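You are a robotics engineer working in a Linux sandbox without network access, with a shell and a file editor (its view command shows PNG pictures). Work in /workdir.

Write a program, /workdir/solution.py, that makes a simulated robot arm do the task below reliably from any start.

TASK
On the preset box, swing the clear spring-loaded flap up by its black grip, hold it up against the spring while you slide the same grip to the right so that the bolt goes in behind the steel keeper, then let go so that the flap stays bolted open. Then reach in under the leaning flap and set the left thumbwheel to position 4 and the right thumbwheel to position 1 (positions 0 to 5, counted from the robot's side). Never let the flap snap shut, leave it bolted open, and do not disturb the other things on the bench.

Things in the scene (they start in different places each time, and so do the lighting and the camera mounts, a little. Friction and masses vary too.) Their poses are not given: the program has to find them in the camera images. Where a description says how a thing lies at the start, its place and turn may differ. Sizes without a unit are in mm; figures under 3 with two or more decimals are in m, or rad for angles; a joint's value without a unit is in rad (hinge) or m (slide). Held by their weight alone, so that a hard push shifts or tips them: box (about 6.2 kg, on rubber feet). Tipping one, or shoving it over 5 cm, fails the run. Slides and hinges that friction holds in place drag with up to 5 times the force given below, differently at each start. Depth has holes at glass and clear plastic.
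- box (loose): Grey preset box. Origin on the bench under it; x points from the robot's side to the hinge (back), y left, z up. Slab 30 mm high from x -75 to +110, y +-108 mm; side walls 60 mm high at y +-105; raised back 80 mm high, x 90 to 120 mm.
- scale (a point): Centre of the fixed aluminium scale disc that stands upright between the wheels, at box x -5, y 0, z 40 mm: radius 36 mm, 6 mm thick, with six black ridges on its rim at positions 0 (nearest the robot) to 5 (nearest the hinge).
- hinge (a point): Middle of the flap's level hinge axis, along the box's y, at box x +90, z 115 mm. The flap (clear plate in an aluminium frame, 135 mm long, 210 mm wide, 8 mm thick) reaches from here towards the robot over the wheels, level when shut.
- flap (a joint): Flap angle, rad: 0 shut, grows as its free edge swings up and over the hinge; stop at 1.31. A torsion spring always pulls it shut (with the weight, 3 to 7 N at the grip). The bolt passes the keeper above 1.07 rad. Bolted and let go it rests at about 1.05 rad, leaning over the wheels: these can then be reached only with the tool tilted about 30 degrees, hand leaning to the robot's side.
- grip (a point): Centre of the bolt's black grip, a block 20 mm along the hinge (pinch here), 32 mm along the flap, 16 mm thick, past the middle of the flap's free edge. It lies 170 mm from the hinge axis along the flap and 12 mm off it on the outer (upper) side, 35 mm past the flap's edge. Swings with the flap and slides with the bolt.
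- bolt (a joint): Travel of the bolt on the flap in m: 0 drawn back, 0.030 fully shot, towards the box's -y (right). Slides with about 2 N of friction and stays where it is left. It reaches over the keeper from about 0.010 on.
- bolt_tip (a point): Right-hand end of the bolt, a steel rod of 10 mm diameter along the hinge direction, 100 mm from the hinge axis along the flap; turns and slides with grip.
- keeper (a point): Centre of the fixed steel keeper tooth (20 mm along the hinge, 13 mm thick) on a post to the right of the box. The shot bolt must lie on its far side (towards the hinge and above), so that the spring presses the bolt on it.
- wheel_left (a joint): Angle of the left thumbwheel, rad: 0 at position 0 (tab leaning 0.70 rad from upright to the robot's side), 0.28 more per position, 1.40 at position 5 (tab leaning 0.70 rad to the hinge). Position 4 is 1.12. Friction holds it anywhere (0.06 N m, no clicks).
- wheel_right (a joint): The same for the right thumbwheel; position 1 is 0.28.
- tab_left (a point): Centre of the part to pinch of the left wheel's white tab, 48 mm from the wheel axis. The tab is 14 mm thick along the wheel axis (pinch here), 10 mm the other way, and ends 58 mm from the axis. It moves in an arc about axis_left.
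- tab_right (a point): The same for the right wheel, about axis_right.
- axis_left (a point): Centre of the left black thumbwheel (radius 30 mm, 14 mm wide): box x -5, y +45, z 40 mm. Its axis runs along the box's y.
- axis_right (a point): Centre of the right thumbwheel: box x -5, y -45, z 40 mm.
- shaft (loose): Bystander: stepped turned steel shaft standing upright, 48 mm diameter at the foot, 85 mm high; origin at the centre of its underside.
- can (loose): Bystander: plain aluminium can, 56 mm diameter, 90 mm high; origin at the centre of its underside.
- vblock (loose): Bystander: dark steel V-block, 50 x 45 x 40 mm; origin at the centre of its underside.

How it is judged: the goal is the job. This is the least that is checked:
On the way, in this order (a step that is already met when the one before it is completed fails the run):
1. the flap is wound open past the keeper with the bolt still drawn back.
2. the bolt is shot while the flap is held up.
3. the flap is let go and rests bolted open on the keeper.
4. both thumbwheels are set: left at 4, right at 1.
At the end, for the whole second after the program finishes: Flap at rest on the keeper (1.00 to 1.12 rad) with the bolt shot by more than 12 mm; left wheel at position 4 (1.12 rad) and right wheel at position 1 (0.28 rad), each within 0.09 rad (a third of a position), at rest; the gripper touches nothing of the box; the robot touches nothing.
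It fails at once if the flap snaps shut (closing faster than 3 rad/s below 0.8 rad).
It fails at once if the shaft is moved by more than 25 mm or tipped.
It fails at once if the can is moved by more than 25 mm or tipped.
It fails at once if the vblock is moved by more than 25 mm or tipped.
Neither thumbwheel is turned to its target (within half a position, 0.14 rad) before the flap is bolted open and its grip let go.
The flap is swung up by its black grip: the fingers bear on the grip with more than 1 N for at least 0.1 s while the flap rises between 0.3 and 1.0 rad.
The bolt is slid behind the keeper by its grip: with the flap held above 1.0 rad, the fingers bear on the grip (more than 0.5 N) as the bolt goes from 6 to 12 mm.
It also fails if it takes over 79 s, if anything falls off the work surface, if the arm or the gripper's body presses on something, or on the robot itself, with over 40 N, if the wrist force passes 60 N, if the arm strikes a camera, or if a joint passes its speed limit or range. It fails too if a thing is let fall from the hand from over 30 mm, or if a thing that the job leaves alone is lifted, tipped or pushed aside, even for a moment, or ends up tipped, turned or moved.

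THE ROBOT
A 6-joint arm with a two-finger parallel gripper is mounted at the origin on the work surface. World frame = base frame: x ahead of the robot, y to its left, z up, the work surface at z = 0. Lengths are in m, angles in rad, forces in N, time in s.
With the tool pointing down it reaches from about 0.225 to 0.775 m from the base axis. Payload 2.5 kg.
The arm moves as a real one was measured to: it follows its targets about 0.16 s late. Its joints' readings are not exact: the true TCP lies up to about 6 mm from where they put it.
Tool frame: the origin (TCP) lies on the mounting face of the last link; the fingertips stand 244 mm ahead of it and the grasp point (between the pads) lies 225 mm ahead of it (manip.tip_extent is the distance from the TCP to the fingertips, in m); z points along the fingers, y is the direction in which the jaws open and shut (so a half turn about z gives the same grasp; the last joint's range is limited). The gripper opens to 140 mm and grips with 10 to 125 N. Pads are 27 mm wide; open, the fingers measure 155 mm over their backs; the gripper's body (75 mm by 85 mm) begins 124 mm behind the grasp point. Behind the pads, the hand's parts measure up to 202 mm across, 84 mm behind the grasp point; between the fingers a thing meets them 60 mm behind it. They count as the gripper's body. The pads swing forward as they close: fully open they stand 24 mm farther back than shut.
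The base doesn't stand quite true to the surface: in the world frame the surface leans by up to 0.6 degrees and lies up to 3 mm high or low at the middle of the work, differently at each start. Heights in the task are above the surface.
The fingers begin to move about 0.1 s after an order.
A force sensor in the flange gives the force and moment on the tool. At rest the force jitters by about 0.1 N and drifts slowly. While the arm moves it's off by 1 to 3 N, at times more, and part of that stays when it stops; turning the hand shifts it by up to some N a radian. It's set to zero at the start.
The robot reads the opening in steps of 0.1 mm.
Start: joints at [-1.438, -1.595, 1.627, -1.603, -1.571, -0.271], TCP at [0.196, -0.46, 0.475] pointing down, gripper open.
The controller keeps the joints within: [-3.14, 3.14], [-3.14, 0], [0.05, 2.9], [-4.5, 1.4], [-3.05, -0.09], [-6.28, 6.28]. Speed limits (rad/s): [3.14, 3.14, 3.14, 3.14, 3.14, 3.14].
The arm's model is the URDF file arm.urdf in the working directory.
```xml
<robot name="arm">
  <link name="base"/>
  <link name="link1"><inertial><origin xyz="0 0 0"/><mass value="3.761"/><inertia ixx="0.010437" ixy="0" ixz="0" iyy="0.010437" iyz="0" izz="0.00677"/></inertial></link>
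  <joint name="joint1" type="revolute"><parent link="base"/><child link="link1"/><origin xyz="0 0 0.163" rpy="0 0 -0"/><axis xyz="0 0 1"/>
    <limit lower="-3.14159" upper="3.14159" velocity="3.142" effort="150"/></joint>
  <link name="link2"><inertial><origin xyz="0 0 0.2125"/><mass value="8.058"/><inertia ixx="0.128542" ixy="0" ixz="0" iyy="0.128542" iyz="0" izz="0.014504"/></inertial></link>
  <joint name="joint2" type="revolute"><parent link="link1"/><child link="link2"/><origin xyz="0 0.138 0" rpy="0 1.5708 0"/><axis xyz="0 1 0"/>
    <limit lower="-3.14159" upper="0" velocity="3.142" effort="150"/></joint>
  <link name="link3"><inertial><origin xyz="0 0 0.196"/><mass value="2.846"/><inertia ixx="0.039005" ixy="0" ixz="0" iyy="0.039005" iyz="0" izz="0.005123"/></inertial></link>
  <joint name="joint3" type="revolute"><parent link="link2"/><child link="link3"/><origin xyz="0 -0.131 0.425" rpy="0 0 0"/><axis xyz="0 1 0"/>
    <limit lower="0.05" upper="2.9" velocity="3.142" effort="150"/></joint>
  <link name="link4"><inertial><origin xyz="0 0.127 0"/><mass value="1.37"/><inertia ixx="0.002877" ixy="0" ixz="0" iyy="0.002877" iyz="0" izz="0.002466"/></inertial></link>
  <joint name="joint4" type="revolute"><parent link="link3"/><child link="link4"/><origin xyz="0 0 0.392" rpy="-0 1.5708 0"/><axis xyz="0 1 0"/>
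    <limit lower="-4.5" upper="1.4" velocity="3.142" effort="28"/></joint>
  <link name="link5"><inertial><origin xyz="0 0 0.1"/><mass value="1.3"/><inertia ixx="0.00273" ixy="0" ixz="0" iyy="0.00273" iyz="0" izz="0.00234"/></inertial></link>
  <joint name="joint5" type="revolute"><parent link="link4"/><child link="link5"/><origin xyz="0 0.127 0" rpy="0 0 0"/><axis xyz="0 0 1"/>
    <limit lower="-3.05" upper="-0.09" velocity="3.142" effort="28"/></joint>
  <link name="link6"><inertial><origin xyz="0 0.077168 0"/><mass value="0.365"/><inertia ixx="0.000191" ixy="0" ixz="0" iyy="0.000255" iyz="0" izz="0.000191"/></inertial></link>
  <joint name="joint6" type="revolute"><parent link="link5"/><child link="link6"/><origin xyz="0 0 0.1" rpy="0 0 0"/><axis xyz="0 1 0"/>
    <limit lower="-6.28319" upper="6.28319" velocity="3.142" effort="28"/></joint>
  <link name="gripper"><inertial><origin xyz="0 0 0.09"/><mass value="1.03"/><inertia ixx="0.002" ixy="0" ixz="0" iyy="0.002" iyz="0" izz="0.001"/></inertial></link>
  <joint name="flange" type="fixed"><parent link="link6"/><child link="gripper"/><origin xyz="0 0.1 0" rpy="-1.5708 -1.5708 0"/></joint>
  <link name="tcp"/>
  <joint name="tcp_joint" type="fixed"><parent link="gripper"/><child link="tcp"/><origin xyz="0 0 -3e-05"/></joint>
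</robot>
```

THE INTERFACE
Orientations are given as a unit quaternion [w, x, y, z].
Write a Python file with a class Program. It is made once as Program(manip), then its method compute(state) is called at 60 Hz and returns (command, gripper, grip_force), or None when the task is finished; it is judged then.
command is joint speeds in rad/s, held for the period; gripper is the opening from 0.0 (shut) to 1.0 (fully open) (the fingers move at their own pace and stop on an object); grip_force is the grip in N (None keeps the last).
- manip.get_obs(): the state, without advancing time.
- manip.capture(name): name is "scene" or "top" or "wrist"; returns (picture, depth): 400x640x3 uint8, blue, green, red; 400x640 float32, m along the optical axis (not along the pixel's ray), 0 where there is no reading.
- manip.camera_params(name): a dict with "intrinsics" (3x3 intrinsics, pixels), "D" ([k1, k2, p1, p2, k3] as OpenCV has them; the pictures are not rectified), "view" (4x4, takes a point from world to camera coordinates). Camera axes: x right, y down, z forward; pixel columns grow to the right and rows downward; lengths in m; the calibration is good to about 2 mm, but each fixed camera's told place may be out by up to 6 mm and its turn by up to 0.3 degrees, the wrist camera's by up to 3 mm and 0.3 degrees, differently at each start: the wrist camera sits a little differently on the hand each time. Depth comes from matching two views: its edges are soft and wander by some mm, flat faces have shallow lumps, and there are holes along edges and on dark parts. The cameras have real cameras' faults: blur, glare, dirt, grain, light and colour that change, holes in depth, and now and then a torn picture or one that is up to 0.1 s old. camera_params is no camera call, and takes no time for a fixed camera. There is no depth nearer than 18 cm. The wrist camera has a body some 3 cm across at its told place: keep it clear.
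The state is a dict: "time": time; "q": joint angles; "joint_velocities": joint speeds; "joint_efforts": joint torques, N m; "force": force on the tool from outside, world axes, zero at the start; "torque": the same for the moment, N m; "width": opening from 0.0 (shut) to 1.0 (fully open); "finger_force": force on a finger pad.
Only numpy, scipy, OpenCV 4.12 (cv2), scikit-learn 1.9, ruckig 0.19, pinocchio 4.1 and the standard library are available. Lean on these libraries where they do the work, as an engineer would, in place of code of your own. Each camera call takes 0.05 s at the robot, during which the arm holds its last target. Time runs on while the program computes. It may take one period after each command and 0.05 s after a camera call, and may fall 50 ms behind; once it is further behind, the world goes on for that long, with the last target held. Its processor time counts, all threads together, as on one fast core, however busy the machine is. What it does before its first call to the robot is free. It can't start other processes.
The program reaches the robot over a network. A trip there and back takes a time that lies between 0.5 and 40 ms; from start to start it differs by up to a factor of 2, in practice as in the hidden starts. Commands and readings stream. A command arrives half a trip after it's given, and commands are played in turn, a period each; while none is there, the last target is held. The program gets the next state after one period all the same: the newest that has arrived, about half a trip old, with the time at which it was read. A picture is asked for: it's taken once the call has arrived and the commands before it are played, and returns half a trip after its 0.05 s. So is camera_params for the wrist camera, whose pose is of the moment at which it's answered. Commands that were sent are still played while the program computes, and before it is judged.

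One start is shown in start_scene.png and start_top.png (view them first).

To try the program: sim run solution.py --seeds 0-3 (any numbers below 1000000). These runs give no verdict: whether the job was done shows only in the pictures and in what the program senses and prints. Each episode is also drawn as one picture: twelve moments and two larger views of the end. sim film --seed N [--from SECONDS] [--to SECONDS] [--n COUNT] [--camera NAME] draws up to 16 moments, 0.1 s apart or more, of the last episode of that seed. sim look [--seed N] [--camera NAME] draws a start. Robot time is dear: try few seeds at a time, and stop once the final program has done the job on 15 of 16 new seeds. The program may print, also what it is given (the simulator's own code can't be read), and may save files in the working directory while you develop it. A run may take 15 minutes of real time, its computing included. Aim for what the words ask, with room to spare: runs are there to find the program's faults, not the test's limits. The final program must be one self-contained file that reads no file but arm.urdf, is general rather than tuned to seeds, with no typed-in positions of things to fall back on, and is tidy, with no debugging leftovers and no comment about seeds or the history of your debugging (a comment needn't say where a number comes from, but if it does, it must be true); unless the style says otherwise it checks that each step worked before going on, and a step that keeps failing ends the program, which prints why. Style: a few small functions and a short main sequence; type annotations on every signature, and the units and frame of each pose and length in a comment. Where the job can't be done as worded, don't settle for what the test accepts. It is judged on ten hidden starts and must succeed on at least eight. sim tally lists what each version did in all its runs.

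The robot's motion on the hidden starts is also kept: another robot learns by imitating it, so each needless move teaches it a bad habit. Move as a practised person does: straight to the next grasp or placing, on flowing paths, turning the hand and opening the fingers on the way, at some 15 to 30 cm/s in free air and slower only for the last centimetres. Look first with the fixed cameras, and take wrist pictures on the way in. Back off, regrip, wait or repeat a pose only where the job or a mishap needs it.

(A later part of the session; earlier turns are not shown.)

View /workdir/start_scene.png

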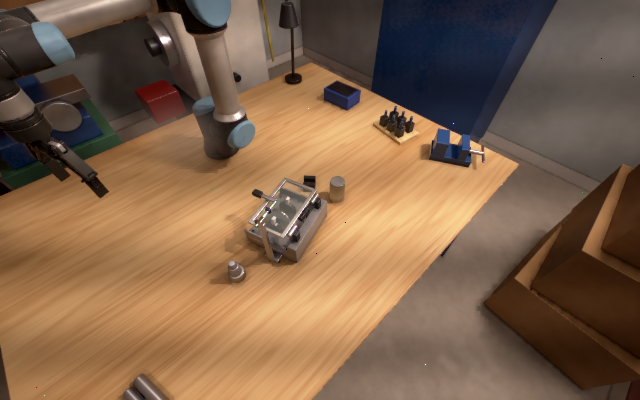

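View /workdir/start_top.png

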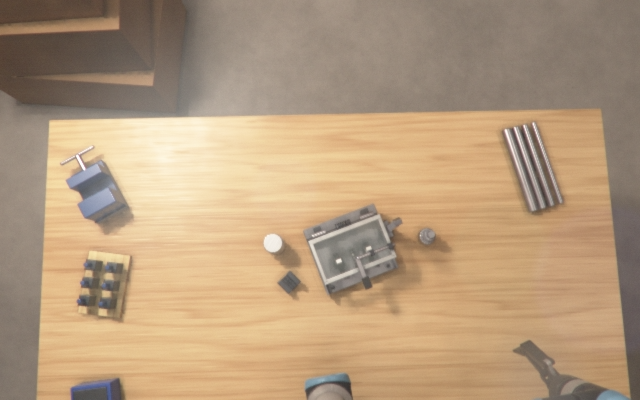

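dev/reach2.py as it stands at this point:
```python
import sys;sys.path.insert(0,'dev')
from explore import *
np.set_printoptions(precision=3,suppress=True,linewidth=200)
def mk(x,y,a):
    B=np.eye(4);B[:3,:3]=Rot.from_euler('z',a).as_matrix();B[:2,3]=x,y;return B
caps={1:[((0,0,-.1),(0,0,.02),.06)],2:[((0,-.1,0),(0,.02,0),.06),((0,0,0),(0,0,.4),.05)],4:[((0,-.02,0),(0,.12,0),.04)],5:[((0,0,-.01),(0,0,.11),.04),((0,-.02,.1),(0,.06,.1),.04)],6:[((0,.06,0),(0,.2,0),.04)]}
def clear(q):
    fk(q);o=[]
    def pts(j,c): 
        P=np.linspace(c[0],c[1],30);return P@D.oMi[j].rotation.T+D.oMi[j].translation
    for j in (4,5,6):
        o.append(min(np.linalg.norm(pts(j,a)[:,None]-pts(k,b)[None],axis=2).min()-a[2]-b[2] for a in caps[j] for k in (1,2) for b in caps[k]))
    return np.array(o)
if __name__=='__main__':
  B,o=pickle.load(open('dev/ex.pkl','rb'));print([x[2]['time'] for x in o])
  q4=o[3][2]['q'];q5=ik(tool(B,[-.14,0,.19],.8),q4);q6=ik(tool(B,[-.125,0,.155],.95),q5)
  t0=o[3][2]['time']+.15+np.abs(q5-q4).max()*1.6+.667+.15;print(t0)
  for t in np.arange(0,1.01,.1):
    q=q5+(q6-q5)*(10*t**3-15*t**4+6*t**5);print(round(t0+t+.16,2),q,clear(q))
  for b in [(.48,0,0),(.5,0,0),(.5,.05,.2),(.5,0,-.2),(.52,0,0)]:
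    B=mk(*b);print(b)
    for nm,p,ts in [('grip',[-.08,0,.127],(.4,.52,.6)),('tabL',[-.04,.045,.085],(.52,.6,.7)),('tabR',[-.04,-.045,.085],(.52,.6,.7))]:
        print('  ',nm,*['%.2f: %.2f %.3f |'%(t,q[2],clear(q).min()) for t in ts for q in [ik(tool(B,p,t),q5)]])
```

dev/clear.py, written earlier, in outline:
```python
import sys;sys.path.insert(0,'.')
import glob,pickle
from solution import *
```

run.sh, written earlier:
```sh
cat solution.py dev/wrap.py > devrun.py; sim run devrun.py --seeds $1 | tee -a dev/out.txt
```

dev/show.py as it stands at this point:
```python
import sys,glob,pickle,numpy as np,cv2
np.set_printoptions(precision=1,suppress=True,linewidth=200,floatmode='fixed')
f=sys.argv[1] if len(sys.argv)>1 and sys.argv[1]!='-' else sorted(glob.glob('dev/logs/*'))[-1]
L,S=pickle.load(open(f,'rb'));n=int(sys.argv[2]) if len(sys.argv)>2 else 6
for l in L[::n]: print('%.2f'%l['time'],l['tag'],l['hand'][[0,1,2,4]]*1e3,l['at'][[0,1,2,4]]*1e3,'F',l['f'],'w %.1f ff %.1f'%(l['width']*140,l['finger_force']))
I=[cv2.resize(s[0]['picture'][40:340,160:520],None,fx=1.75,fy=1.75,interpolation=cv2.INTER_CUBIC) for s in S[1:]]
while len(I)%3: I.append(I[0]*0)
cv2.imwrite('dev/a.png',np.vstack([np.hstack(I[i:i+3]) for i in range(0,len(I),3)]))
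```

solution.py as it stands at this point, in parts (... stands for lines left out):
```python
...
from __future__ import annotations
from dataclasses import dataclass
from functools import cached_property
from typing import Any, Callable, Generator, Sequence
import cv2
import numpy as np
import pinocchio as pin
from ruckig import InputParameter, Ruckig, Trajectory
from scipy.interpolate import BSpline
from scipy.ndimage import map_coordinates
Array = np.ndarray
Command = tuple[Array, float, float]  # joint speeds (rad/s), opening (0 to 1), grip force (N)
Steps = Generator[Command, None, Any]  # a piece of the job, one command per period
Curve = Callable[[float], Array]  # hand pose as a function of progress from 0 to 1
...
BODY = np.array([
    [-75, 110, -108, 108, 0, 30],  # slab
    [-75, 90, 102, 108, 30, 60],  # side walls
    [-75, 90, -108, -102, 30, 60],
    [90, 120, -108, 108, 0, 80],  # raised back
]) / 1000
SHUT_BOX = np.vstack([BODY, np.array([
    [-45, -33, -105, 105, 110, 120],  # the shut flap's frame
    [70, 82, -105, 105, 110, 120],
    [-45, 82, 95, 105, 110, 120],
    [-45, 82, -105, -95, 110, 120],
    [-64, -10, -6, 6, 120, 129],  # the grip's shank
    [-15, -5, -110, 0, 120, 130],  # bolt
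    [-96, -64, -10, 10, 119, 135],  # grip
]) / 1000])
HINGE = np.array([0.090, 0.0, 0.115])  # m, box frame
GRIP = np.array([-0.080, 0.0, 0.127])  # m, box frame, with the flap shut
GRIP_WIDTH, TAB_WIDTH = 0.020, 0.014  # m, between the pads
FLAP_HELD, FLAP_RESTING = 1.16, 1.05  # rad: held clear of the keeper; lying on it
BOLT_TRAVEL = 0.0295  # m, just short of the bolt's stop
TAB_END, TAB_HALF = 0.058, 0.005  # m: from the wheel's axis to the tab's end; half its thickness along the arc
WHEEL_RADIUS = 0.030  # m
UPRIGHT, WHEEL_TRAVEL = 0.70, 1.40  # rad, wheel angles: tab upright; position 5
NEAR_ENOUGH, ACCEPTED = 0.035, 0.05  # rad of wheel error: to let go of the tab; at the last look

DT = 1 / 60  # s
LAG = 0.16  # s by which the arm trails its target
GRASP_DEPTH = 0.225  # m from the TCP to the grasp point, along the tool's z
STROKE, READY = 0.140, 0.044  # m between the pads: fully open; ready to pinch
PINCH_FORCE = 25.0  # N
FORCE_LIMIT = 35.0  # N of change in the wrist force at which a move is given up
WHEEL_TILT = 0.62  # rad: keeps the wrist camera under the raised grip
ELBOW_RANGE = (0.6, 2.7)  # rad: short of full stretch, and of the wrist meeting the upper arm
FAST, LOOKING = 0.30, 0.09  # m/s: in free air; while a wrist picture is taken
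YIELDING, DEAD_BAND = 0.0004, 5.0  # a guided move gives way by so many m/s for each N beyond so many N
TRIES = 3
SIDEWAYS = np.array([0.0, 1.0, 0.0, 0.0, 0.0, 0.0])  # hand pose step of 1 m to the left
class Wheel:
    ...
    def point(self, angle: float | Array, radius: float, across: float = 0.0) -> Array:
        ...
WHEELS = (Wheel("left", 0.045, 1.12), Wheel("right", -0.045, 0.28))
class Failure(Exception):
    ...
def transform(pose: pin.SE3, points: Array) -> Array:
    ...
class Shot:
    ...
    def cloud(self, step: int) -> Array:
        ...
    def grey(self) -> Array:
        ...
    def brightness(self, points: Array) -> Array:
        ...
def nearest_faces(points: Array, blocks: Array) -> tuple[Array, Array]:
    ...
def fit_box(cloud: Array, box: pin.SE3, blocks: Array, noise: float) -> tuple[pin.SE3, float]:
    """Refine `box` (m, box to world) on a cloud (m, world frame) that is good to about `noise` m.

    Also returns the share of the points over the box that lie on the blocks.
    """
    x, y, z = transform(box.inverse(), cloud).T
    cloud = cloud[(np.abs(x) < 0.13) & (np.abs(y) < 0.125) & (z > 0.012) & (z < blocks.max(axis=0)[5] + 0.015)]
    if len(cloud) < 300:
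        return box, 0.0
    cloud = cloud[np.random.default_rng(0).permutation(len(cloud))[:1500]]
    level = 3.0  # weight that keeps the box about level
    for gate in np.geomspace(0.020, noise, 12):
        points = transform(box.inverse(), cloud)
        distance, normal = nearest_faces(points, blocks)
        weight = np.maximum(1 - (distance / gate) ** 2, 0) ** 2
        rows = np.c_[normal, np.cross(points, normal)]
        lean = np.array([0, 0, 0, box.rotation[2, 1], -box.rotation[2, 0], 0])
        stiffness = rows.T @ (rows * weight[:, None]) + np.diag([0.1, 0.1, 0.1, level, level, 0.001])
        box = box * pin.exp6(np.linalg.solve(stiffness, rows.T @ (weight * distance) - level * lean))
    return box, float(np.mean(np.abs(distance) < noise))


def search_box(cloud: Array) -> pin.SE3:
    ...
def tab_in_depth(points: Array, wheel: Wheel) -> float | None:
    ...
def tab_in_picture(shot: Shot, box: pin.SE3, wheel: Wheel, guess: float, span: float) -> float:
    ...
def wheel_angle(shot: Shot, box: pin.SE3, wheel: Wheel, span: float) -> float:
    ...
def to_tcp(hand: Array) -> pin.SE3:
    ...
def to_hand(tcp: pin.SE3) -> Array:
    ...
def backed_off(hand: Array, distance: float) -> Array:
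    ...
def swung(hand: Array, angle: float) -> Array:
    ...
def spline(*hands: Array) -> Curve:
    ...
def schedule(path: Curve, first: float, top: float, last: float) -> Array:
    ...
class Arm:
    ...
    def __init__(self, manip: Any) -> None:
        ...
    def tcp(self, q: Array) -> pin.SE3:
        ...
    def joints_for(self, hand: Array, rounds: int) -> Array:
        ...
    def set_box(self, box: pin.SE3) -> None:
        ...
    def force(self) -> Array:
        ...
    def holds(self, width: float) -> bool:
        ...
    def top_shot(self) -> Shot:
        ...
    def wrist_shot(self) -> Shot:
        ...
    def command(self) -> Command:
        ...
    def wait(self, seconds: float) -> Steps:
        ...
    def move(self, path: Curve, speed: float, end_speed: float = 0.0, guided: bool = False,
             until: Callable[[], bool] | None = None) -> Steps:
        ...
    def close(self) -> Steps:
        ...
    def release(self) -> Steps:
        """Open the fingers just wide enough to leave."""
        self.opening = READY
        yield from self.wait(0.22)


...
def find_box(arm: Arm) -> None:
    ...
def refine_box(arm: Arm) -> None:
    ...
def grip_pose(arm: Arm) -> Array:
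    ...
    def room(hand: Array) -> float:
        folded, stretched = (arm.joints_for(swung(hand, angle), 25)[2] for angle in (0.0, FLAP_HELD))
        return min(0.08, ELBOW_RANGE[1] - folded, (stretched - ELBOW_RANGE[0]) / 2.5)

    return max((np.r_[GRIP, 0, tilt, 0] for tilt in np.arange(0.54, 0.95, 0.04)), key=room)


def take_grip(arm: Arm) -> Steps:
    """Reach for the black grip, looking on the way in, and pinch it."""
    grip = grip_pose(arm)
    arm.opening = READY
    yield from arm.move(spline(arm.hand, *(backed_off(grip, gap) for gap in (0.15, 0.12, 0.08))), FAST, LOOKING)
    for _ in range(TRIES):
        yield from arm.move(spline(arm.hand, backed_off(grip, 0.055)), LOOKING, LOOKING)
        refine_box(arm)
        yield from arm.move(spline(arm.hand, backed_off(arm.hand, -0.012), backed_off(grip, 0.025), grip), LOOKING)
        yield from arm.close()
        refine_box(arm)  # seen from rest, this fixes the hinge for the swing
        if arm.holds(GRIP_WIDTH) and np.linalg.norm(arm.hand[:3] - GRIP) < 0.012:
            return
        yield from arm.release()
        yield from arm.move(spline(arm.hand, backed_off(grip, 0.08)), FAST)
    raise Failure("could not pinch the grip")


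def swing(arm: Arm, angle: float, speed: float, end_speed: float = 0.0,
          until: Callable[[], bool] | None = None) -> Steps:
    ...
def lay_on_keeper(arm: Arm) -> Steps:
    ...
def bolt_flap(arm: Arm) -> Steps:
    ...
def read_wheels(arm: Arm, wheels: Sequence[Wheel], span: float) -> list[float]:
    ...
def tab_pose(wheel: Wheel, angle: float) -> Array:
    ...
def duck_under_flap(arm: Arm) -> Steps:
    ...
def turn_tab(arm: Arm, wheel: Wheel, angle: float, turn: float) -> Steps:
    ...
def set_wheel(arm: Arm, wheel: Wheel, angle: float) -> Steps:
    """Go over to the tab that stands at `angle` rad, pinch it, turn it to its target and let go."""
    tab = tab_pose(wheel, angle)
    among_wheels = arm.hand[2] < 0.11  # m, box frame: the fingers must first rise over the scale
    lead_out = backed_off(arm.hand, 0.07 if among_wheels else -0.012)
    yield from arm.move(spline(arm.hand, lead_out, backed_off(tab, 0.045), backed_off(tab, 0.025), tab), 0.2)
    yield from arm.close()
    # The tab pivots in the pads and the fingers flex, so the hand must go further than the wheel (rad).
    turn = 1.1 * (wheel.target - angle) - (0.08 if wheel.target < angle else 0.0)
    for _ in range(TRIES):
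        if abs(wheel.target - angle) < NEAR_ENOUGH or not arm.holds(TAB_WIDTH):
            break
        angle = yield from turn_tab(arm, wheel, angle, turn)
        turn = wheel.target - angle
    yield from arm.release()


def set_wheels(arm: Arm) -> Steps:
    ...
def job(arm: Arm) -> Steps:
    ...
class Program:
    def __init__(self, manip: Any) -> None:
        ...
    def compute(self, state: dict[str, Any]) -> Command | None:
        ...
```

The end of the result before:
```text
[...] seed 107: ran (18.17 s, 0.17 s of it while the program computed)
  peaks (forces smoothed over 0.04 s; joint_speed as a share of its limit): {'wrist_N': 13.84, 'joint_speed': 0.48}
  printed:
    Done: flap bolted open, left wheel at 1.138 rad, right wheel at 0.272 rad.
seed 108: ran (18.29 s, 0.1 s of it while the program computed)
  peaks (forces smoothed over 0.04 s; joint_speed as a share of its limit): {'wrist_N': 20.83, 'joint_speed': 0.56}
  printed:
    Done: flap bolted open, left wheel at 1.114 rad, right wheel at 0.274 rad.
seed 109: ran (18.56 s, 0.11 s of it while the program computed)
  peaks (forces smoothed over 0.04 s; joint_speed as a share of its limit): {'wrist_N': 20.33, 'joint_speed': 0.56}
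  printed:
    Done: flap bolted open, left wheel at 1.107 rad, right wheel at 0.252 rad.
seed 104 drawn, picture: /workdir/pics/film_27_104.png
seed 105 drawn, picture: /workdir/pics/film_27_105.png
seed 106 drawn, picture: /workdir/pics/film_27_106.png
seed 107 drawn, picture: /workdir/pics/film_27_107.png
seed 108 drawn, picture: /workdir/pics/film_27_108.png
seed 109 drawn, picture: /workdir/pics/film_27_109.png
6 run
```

```bash
cd /workdir; sh dev/run.sh 105; python dev/show.py - 3 | awk '$1>2.4'
```

View /workdir/pics/film_27_105.png

View /workdir/dev/a.png

```text
seed 105: ran (4.16 s, 0.13 s of it while the program computed)
  peaks (forces smoothed over 0.04 s; joint_speed as a share of its limit): {'wrist_N': 60.04, 'joint_speed': 0.48}
  printed:
      fit 11 (array([ 0.597,  0.113, -0.004]), np.float64(-0.309)) 0.74
      fit 11 [ -8.432 -16.095   4.066] 0.84
    Stopped: the hand met a force of 40 N.
    LOG /workdir/dev/logs/1799218690316408209.pkl
seed 105 drawn, picture: /workdir/pics/film_28_105.png
1 run
2.45 take_grip/move [-186.2 -111.0  215.5  749.9] [-188.9 -160.8  220.6  682.5] F [-5.1 -1.1 -2.0] w 44.0 ff 0.0
2.50 take_grip/move [-184.6  -97.1  213.8  768.7] [-187.7 -146.8  219.2  701.5] F [-5.0  0.0 -3.1] w 44.0 ff 0.0
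2.55 take_grip/move [-182.9  -83.2  211.9  787.5] [-186.4 -132.8  217.8  720.6] F [-5.0 -0.6 -3.6] w 44.0 ff 0.0
2.60 take_grip/move [-181.0  -69.4  209.8  806.2] [-185.1 -118.7  216.3  739.6] F [-5.7 -0.0 -2.9] w 44.0 ff 0.0
2.65 take_grip/move [-178.7  -55.6  207.4  824.8] [-183.6 -104.7  214.8  758.7] F [-6.5 -1.1 -3.4] w 44.0 ff 0.0
2.70 take_grip/move [-176.0  -42.2  204.8  843.0] [-181.9  -90.8  213.0  777.6] F [-5.3 -1.0 -4.2] w 44.0 ff 0.0
2.75 take_grip/move [-172.7  -29.6  201.7  860.0] [-180.0  -76.8  211.0  796.5] F [-5.5 -1.0 -2.5] w 44.0 ff 0.0
2.80 take_grip/move [-168.8  -18.6  198.2  874.9] [-177.8  -63.1  208.8  815.2] F [-6.1 -1.4 -3.6] w 44.0 ff 0.0
2.85 take_grip/move [-164.2   -9.9  194.2  886.7] [-175.2  -49.7  206.3  833.2] F [-5.0 -0.2 -2.8] w 44.0 ff 0.0
2.90 take_grip/move [-158.9   -4.0  189.8  894.6] [-172.2  -37.2  203.4  849.9] F [-5.6  0.2 -3.7] w 44.0 ff 0.0
2.95 take_grip/move [-153.5   -1.1  185.4  898.5] [-168.7  -26.0  199.9  864.6] F [-5.7 -1.0 -4.0] w 44.0 ff 0.0
3.00 take_grip/move [-148.9   -0.2  181.7  899.7] [-164.7  -16.9  196.0  876.6] F [-6.5 -1.0 -4.3] w 44.0 ff 0.0
3.05 take_grip/move [-145.0   -0.0  178.6  900.0] [-160.3  -10.1  191.8  885.3] F [-6.3 -1.3 -3.7] w 44.0 ff 0.0
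3.10 take_grip/move [-141.5    0.0  175.8  900.0] [-155.8   -5.8  187.6  890.9] F [-5.8 -0.9 -5.1] w 44.0 ff 0.0
3.15 take_grip/move [-138.1    0.0  173.1  900.0] [-151.5   -3.1  183.9  894.5] F [-6.2 -1.6 -5.0] w 44.0 ff 0.0
3.20 take_grip/move [-134.6    0.0  170.3  900.0] [-147.4   -1.6  180.5  896.7] F [-5.6 -1.1 -4.0] w 44.0 ff 0.0
3.25 take_grip/move [-131.1    0.0  167.6  900.0] [-143.6   -0.8  177.4  898.0] F [-5.6 -1.2 -4.3] w 44.0 ff 0.0
3.30 take_grip/move [-127.7    0.0  164.8  900.0] [-140.0   -0.4  174.5  898.8] F [-5.8 -1.5 -4.4] w 44.0 ff 0.0
3.35 take_grip/move [-124.2    0.0  162.1  900.0] [-136.4   -0.2  171.7  899.3] F [-6.0 -1.2 -3.6] w 44.0 ff 0.0
3.46 take_grip/move [-112.2   19.6  155.0  903.1] [-120.4   20.2  161.4  902.8] F [-6.4 -1.1 -5.0] w 44.0 ff 0.0
3.51 take_grip/move [-109.1   17.8  152.4  902.8] [-117.8   20.1  159.3  902.6] F [-6.3 -1.5 -4.0] w 44.0 ff 0.0
3.56 take_grip/move [-106.5   15.4  149.9  902.4] [-115.5   19.9  157.6  902.8] F [-6.4 -0.7 -3.2] w 44.0 ff 0.0
3.61 take_grip/move [-103.9   12.9  147.6  902.0] [-113.0   19.2  155.5  902.9] F [-6.2 -0.7 -4.0] w 44.0 ff 0.0
3.66 take_grip/move [-101.4   10.2  145.3  901.6] [-110.4   17.9  153.3  902.5] F [-6.0 -0.6 -4.2] w 44.0 ff 0.0
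3.71 take_grip/move [-98.8   7.8 142.9 901.2] [-107.8   16.0  151.0  902.2] F [-5.8 -0.8 -4.7] w 44.0 ff 0.0
```

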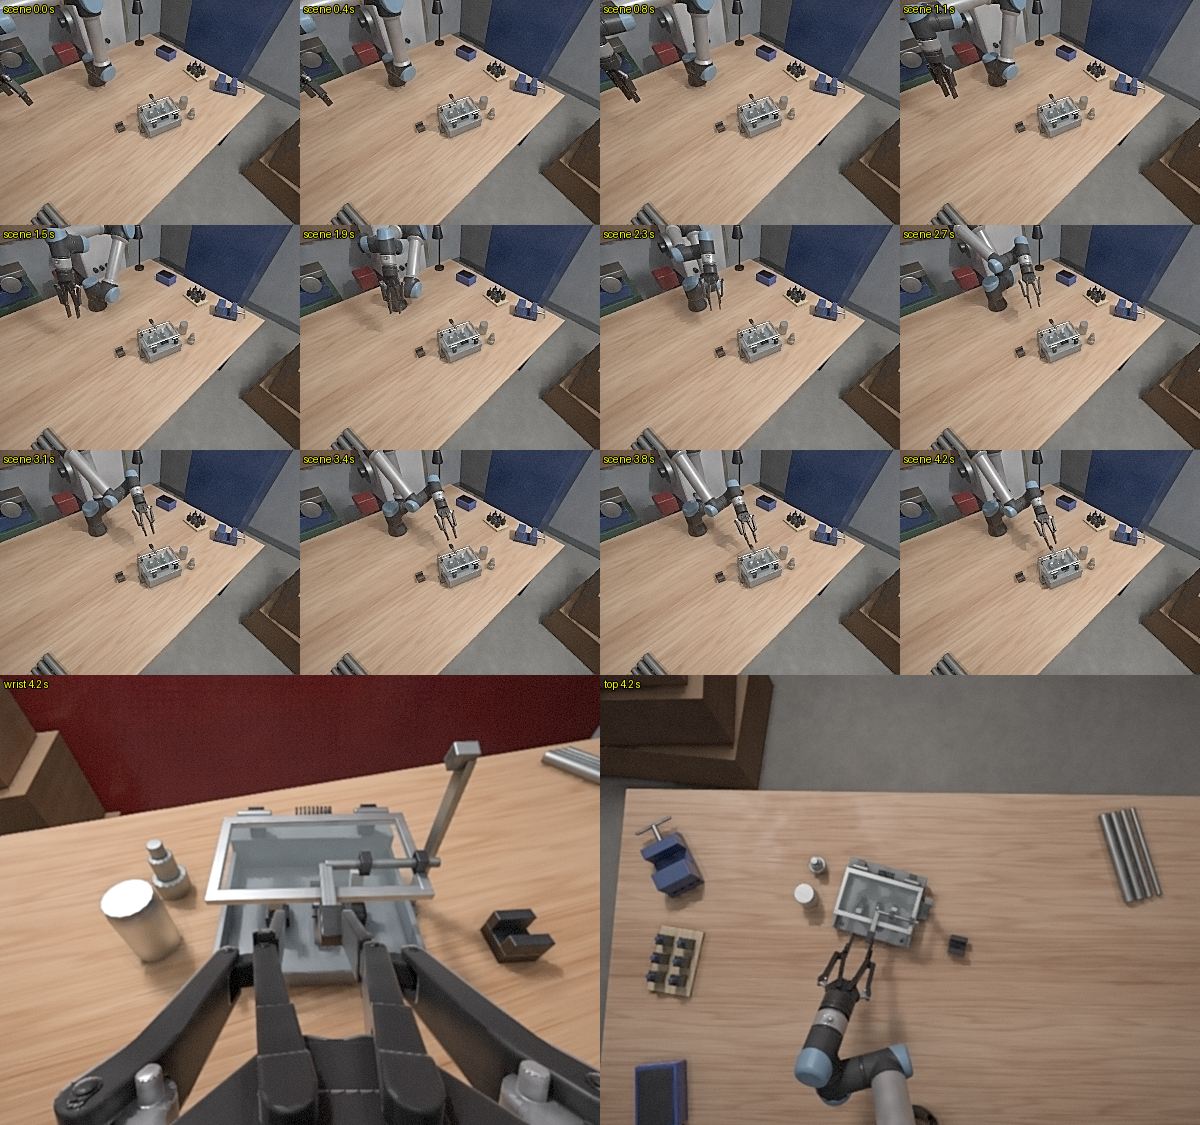

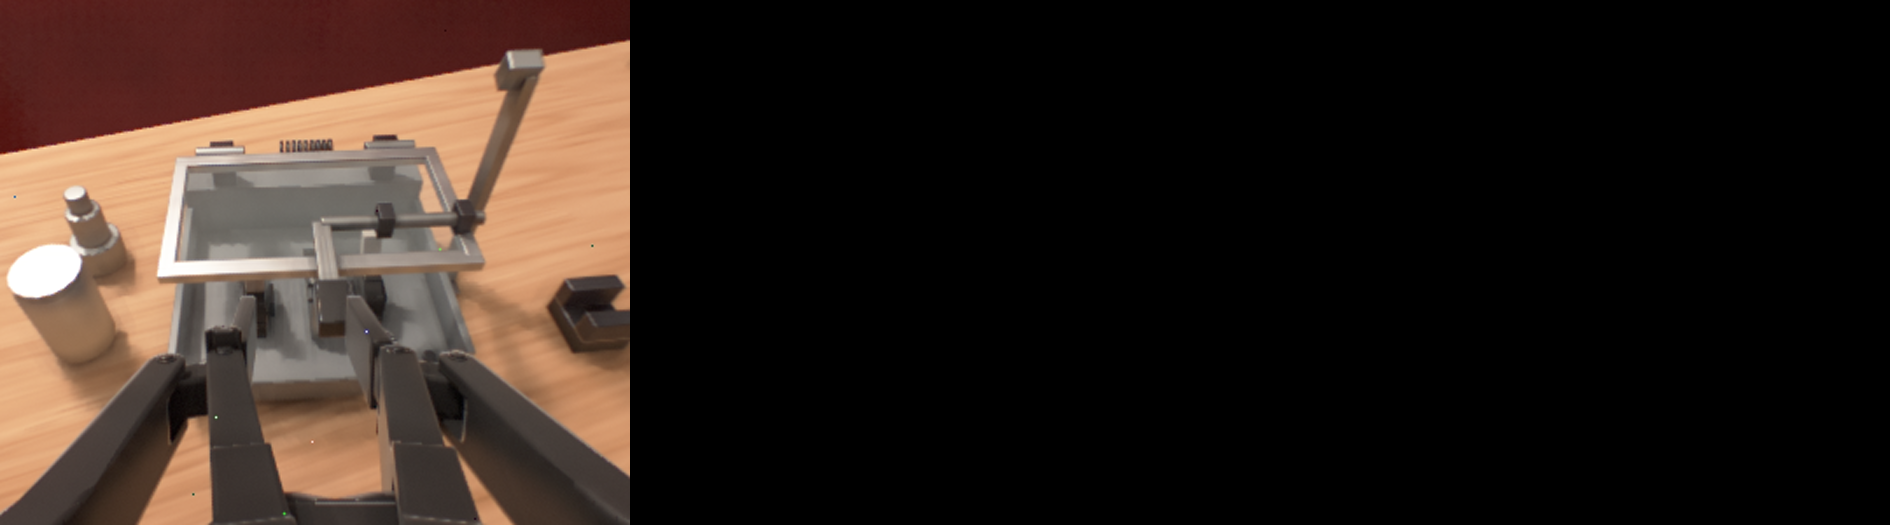

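```bash
cd /workdir; python - <<'E'
s=open('solution.py').read()
def rep(a,b):
    global s
    assert s.count(a)==1,a
    s=s.replace(a,b)
i=s.index("def take_grip(");j=s.index("        yield from arm.close()\n        refine_box")
s=s[:i]+'''def take_grip(arm: Arm) -> Steps:
    """Reach for the black grip, looking on the way in, and pinch it."""
    grip = grip_pose(arm)
    away = np.array([-0.5, 0, 0.866, 0, 0, 0])  # hand pose step of 1 m up the line of approach
    arm.opening = WIDE
    yield from arm.move(spline(arm.hand, *(grip + gap * away for gap in (0.18, 0.15, 0.12))), FAST, LOOKING)
    for _ in range(TRIES):
        yield from arm.move(spline(arm.hand, grip + 0.10 * away), LOOKING, LOOKING)
        refine_box(arm)
        # The hand is in line with the grip before the fingertips get there, 0.04 m from the end.
        yield from arm.move(spline(arm.hand, arm.hand - 0.012 * away, grip + 0.07 * away, grip + 0.05 * away, grip), 0.14)
'''+s[j:]
rep("yield from arm.move(spline(arm.hand, backed_off(grip, 0.08)), FAST)","arm.opening = WIDE\n        yield from arm.move(spline(arm.hand, grip + 0.12 * away), FAST)")
rep("STROKE, READY = 0.140, 0.044  # m between the pads: fully open; ready to pinch","STROKE, WIDE, NARROW = 0.140, 0.060, 0.044  # m between the pads: fully open; for the grip; among the wheels")
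rep("self.opening = READY","self.opening = NARROW")
rep("""        yield from arm.move(spline(arm.hand, arm.hand - 0.012 * away, grip + 0.07 * away, grip + 0.05 * away, grip), 0.14)
""","""        way_in = spline(arm.hand, arm.hand - 0.012 * away, grip + 0.07 * away, grip + 0.05 * away, grip)
        yield from arm.move(way_in, 0.14)
""")
open('solution.py','w').write(s)
E
cat > dev/dry.py <<'E'
import sys;sys.path.insert(0,'.');sys.path.insert(0,'dev')
import solution as S,numpy as np,pinocchio as pin,itertools,io,contextlib
from reach2 import clear
class M:
    def get_obs(s): return dict(q=np.array([-1.438,-1.595,1.627,-1.603,-1.571,-.271]),force=np.zeros(3),finger_force=30,width=0)
    def camera_params(s,n): return {'intrinsics':np.eye(3),'view':np.eye(4)}
S.Arm.holds=lambda s,w:True
S.refine_box=lambda a:None
def lay(a):
    yield from S.swing(a,-.11,.08);return True
S.lay_on_keeper=lay
def run(r,b,y):
    B=pin.SE3(pin.rpy.rpyToMatrix(0,0,b+y),np.array([r*np.cos(b),r*np.sin(b),0]));S.find_box=lambda a:a.set_box(B)
    S.read_wheels=lambda a,w,sp:[0.,1.4] if sp>1 else [x.target for x in w]
    a=S.Arm(M());Q=[];V=[];E=0;R=9
    with contextlib.redirect_stdout(io.StringIO()):
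      for v,_,_ in S.job(a):
        Q.append(a.q);V.append(v);T=a.tcp(a.q);E=max(E,np.linalg.norm(T.translation-(B*S.to_tcp(a.hand)).translation));R=min(R,np.hypot(*(T.translation-.1*T.rotation[:,2])[:2]))
    Q=np.array(Q);V=np.abs(V).max(1)
    print('r %.2f b %+.2f yaw %+.2f: elbow %.2f..%.2f q2 %.2f q5 %.2f..%.2f vmax %.2f@%.1f err %.1f wristR %.3f self %.3f'%(r,b,y,Q[:,2].min(),Q[:,2].max(),Q[:,1].min(),Q[:,4].min(),Q[:,4].max(),V.max(),V.argmax()/60,E*1e3,R,min(clear(q).min() for q in Q[::10])))
for r,y in itertools.product((.49,.52,.56,.6,.63),(-.65,-.35,-.15,0,.3,.65)): run(r,.2 if y<-.2 else -.2,y)
E
python dev/dry.py
cat > dev/basin.py <<'E'
import sys;sys.path.insert(0,'.')
import glob,pickle
from solution import *
rng=np.random.default_rng(1)
for mag in(.015,.025,.035):
  n=bad=silent=0
  for f in sorted(glob.glob('dev/logs/*'))[1:]:
    d,st,B=pickle.load(open(f,'rb'))[1][1];c=Shot(d['picture'],d['depth'],d['intrinsics'],pin.SE3(d['camera'])).cloud(2)
    b,_=fit_box(c,pin.SE3(B),SHUT_BOX,.004)
    for k in range(12):
        v=rng.normal(size=3)*[1,1,.6];v*=mag/np.linalg.norm(v);r,s=fit_box(c,b*pin.exp6(np.r_[v,0,0,rng.uniform(-.06,.06)]),SHUT_BOX,.004)
        e=np.linalg.norm(r.act(GRIP)-b.act(GRIP));n+=1;bad+=e>.002;silent+=e>.002 and s>.55
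        if e>.002 and s>.55 and mag<.03:print('   ',v.round(3),round(e,4),s)
  print(mag,n,bad,silent)
E
python dev/basin.py
```

```text
r 0.49 b +0.20 yaw -0.65: elbow 0.94..2.58 q2 -2.44 q5 -2.02..-1.42 vmax 1.69@1.9 err 0.0 wristR 0.200 self 0.110
r 0.49 b +0.20 yaw -0.35: elbow 0.83..2.66 q2 -2.55 q5 -1.76..-1.41 vmax 1.83@8.7 err 0.0 wristR 0.173 self 0.081
r 0.49 b -0.20 yaw -0.15: elbow 0.84..2.67 q2 -2.59 q5 -1.64..-1.28 vmax 1.65@7.6 err 0.0 wristR 0.170 self 0.078
r 0.49 b -0.20 yaw +0.00: elbow 0.84..2.67 q2 -2.64 q5 -1.70..-1.11 vmax 1.67@7.6 err 0.0 wristR 0.162 self 0.079
r 0.49 b -0.20 yaw +0.30: elbow 0.81..2.66 q2 -2.43 q5 -1.82..-0.99 vmax 1.62@7.6 err 0.0 wristR 0.210 self 0.081
r 0.49 b -0.20 yaw +0.65: elbow 0.93..2.53 q2 -2.14 q5 -1.95..-0.95 vmax 1.52@8.2 err 0.0 wristR 0.287 self 0.124
r 0.52 b +0.20 yaw -0.65: elbow 0.80..2.51 q2 -2.37 q5 -2.01..-1.42 vmax 1.62@8.8 err 0.0 wristR 0.218 self 0.132
r 0.52 b +0.20 yaw -0.35: elbow 0.83..2.60 q2 -2.56 q5 -1.76..-1.39 vmax 1.82@8.7 err 0.0 wristR 0.173 self 0.104
r 0.52 b -0.20 yaw -0.15: elbow 0.80..2.64 q2 -2.54 q5 -1.63..-1.30 vmax 1.73@7.6 err 0.0 wristR 0.179 self 0.089
r 0.52 b -0.20 yaw +0.00: elbow 0.79..2.65 q2 -2.61 q5 -1.68..-1.08 vmax 1.75@7.6 err 0.0 wristR 0.171 self 0.086
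r 0.52 b -0.20 yaw +0.30: elbow 0.81..2.61 q2 -2.43 q5 -1.78..-0.92 vmax 1.68@7.6 err 0.0 wristR 0.212 self 0.100
r 0.52 b -0.20 yaw +0.65: elbow 0.79..2.49 q2 -2.08 q5 -1.95..-0.95 vmax 1.46@7.6 err 0.0 wristR 0.315 self 0.139
r 0.56 b +0.20 yaw -0.65: elbow 0.85..2.42 q2 -2.38 q5 -2.15..-1.44 vmax 1.55@8.4 err 0.0 wristR 0.216 self 0.160
r 0.56 b +0.20 yaw -0.35: elbow 0.81..2.59 q2 -2.53 q5 -1.79..-1.40 vmax 1.77@8.7 err 0.0 wristR 0.181 self 0.106
r 0.56 b -0.20 yaw -0.15: elbow 0.71..2.63 q2 -2.45 q5 -1.62..-1.33 vmax 1.83@7.7 err 0.0 wristR 0.198 self 0.093
r 0.56 b -0.20 yaw +0.00: elbow 0.70..2.65 q2 -2.51 q5 -1.66..-1.08 vmax 1.85@7.7 err 0.0 wristR 0.189 self 0.087
r 0.56 b -0.20 yaw +0.30: elbow 0.78..2.60 q2 -2.39 q5 -1.74..-0.80 vmax 1.75@7.6 err 0.0 wristR 0.224 self 0.101
r 0.56 b -0.20 yaw +0.65: elbow 0.77..2.41 q2 -2.06 q5 -1.87..-0.87 vmax 1.53@7.7 err 0.0 wristR 0.320 self 0.162
r 0.60 b +0.20 yaw -0.65: elbow 0.82..2.36 q2 -2.35 q5 -2.25..-1.47 vmax 1.58@8.4 err 0.0 wristR 0.224 self 0.179
r 0.60 b +0.20 yaw -0.35: elbow 0.80..2.57 q2 -2.49 q5 -1.85..-1.41 vmax 1.73@8.3 err 0.0 wristR 0.189 self 0.114
r 0.60 b -0.20 yaw -0.15: elbow 0.70..2.63 q2 -2.38 q5 -1.60..-1.34 vmax 1.87@7.8 err 0.0 wristR 0.209 self 0.093
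r 0.60 b -0.20 yaw +0.00: elbow 0.69..2.66 q2 -2.43 q5 -1.64..-1.06 vmax 1.90@7.7 err 0.0 wristR 0.200 self 0.084
r 0.60 b -0.20 yaw +0.30: elbow 0.76..2.62 q2 -2.34 q5 -1.69..-0.70 vmax 1.80@7.7 err 0.0 wristR 0.235 self 0.096
r 0.60 b -0.20 yaw +0.65: elbow 0.77..2.34 q2 -2.05 q5 -1.78..-0.71 vmax 1.57@7.8 err 0.0 wristR 0.322 self 0.181
r 0.63 b +0.20 yaw -0.65: elbow 0.79..2.32 q2 -2.33 q5 -2.31..-1.49 vmax 1.60@8.5 err 0.0 wristR 0.231 self 0.192
r 0.63 b +0.20 yaw -0.35: elbow 0.71..2.52 q2 -2.43 q5 -1.87..-1.43 vmax 1.79@8.4 err 0.0 wristR 0.203 self 0.131
r 0.63 b -0.20 yaw -0.15: elbow 0.69..2.62 q2 -2.32 q5 -1.59..-1.36 vmax 1.89@7.8 err 0.0 wristR 0.220 self 0.099
r 0.63 b -0.20 yaw +0.00: elbow 0.68..2.65 q2 -2.36 q5 -1.62..-1.06 vmax 1.92@7.7 err 0.0 wristR 0.212 self 0.088
r 0.63 b -0.20 yaw +0.30: elbow 0.67..2.58 q2 -2.27 q5 -1.67..-0.69 vmax 1.87@7.8 err 0.0 wristR 0.251 self 0.111
r 0.63 b -0.20 yaw +0.65: elbow 0.73..2.32 q2 -2.03 q5 -1.72..-0.63 vmax 1.61@7.8 err 0.0 wristR 0.327 self 0.186
    [-0.002 -0.006  0.014] 0.0101 0.6273333333333333
    [-0.001  0.001  0.015] 0.0097 0.678
    [ 0.011 -0.01  -0.001] 0.0032 0.81
    [ 0.013  0.006 -0.005] 0.0031 0.8453333333333334
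    [ 0.015 -0.002 -0.003] 0.0031 0.84
    [-0.015  0.002  0.001] 0.0031 0.8473333333333334
    [ 0.007 -0.013 -0.003] 0.0032 0.8086666666666666
    [ 0.012 -0.009  0.002] 0.0032 0.8153333333333334
    [ 0.004  0.013 -0.007] 0.0029 0.842
    [ 0.008 -0.013 -0.002] 0.0032 0.7993333333333333
    [ 0.011  0.009 -0.005] 0.003 0.8426666666666667
    [ 0.01  -0.011  0.003] 0.0033 0.8113333333333334
    [ 0.013  0.006 -0.004] 0.003 0.8406666666666667
    [-0.013  0.006  0.005] 0.0032 0.8413333333333334
0.015 108 14 14
    [0.001 0.014 0.021] 0.0098 0.778
    [-0.017  0.002 -0.018] 0.003 0.8413333333333334
    [-0.004  0.004  0.024] 0.0097 0.7873333333333333
    [ 0.    -0.018  0.017] 0.0102 0.674
    [-0.018  0.008  0.016] 0.0111 0.6673333333333333
    [-0.009 -0.008 -0.022] 0.0073 0.738
    [-0.011 -0.013  0.018] 0.0096 0.6706666666666666
    [0.008 0.006 0.023] 0.0097 0.792
    [0.006 0.018 0.016] 0.0048 0.8453333333333334
    [-0.021 -0.002 -0.013] 0.0024 0.8273333333333334
    [ 0.009 -0.017  0.016] 0.0099 0.6426666666666667
    [0.009 0.016 0.017] 0.0103 0.6946666666666667
    [ 0.018 -0.002  0.017] 0.0096 0.696
    [-0.008  0.001  0.024] 0.0096 0.802
    [ 0.023 -0.003 -0.009] 0.0031 0.84
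    [-0.003 -0.024 -0.004] 0.0033 0.8046666666666666
    [ 0.017 -0.018 -0.006] 0.0033 0.8066666666666666
    [-0.011 -0.012  0.019] 0.0104 0.69
    [ 0.019  0.008 -0.014] 0.0026 0.8653333333333333
    [-0.024 -0.007  0.001] 0.0027 0.822
    [ 0.024 -0.002  0.008] 0.0029 0.834
    [ 0.017  0.015 -0.012] 0.0023 0.852
    [-0.024 -0.005  0.004] 0.0031 0.8426666666666667
    [ 0.024 -0.008  0.003] 0.0032 0.8186666666666667
0.025 108 24 24
0.035 108 81 60
```

```bash
cd /workdir; python - <<'E'
s=open('solution.py').read()
def rep(a,b):
    global s
    assert s.count(a)==1,a
    s=s.replace(a,b)
rep("np.geomspace(0.020, noise, 12)","np.geomspace(0.040, noise, 20)")
rep("        weight = np.maximum(1 - (distance / gate) ** 2, 0) ** 2\n","        weight = np.maximum(1 - (distance / gate) ** 2, 0) ** 2 * (normal[:, 2] > -0.5)  # undersides never show\n")
rep("[:1500]","[:1200]")
open('solution.py','w').write(s)
E
cat >> dev/basin.py <<'E'
import time
for f in sorted(glob.glob('dev/logs/*'))[-5:]:
    S=pickle.load(open(f,'rb'))[1]
    for i,(d,st,B) in enumerate(S):
        sh=Shot(d['picture'],d['depth'],d['intrinsics'],pin.SE3(d['camera']));t=time.process_time();c=sh.cloud(2 if i else 1)
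        B=pin.SE3(B if i else S[1][2]);b,s=fit_box(c,B if i else search_box(c),SHUT_BOX if i<3 else BODY,[.008,.004,.004,.003][min(i,3)])
        if i<5:print(i,(B.actInv(b).translation*1e3).round(1),round(s,2),round(time.process_time()-t,3),end=' | ')
    print()
E
OPENBLAS_NUM_THREADS=1 python dev/basin.py
```

```text
0.015 108 0 0
0.025 108 9 0
0.035 108 17 2
0 [-0.3 -2.6  1.3] 0.74 0.152 | 1 [-6.3 -7.3 -8.5] 0.86 0.026 | 2 [-0.5  0.5  0.1] 0.85 0.026 | 3 [-1.1  0.1 -1.1] 0.86 0.014 | 4 [-1.3  0.8  0. ] 0.92 0.013 | 
0 [-0.6  2.3  1. ] 0.68 0.148 | 1 [-2.4 -1.7 -2.7] 0.85 0.026 | 2 [-0.7  0.6  0.6] 0.87 0.025 | 3 [-0.4  0.3 -2.5] 0.87 0.014 | 4 [-1.7 -1.  -0.1] 0.93 0.013 | 
0 [ 0.4 -0.8  1.6] 0.72 0.145 | 1 [ 3.1  3.5 -1.6] 0.81 0.025 | 2 [0.2 0.6 1.3] 0.85 0.025 | 3 [-0.9 -0.3 -2.1] 0.85 0.013 | 4 [-0.8 -1.   0.1] 0.93 0.013 | 
0 [-0.2 -0.8  1.2] 0.69 0.142 | 1 [-3.7  7.2 -4.2] 0.82 0.025 | 2 [-0.  -0.2  1. ] 0.85 0.025 | 3 [-1.  -0.1 -1.4] 0.85 0.014 | 4 [-0.3 -0.8  0.1] 0.9 0.013 | 
0 [ 0.6 -0.6  0.9] 0.74 0.142 | 1 [ -8.2 -19.    4.1] 0.85 0.026 |
```

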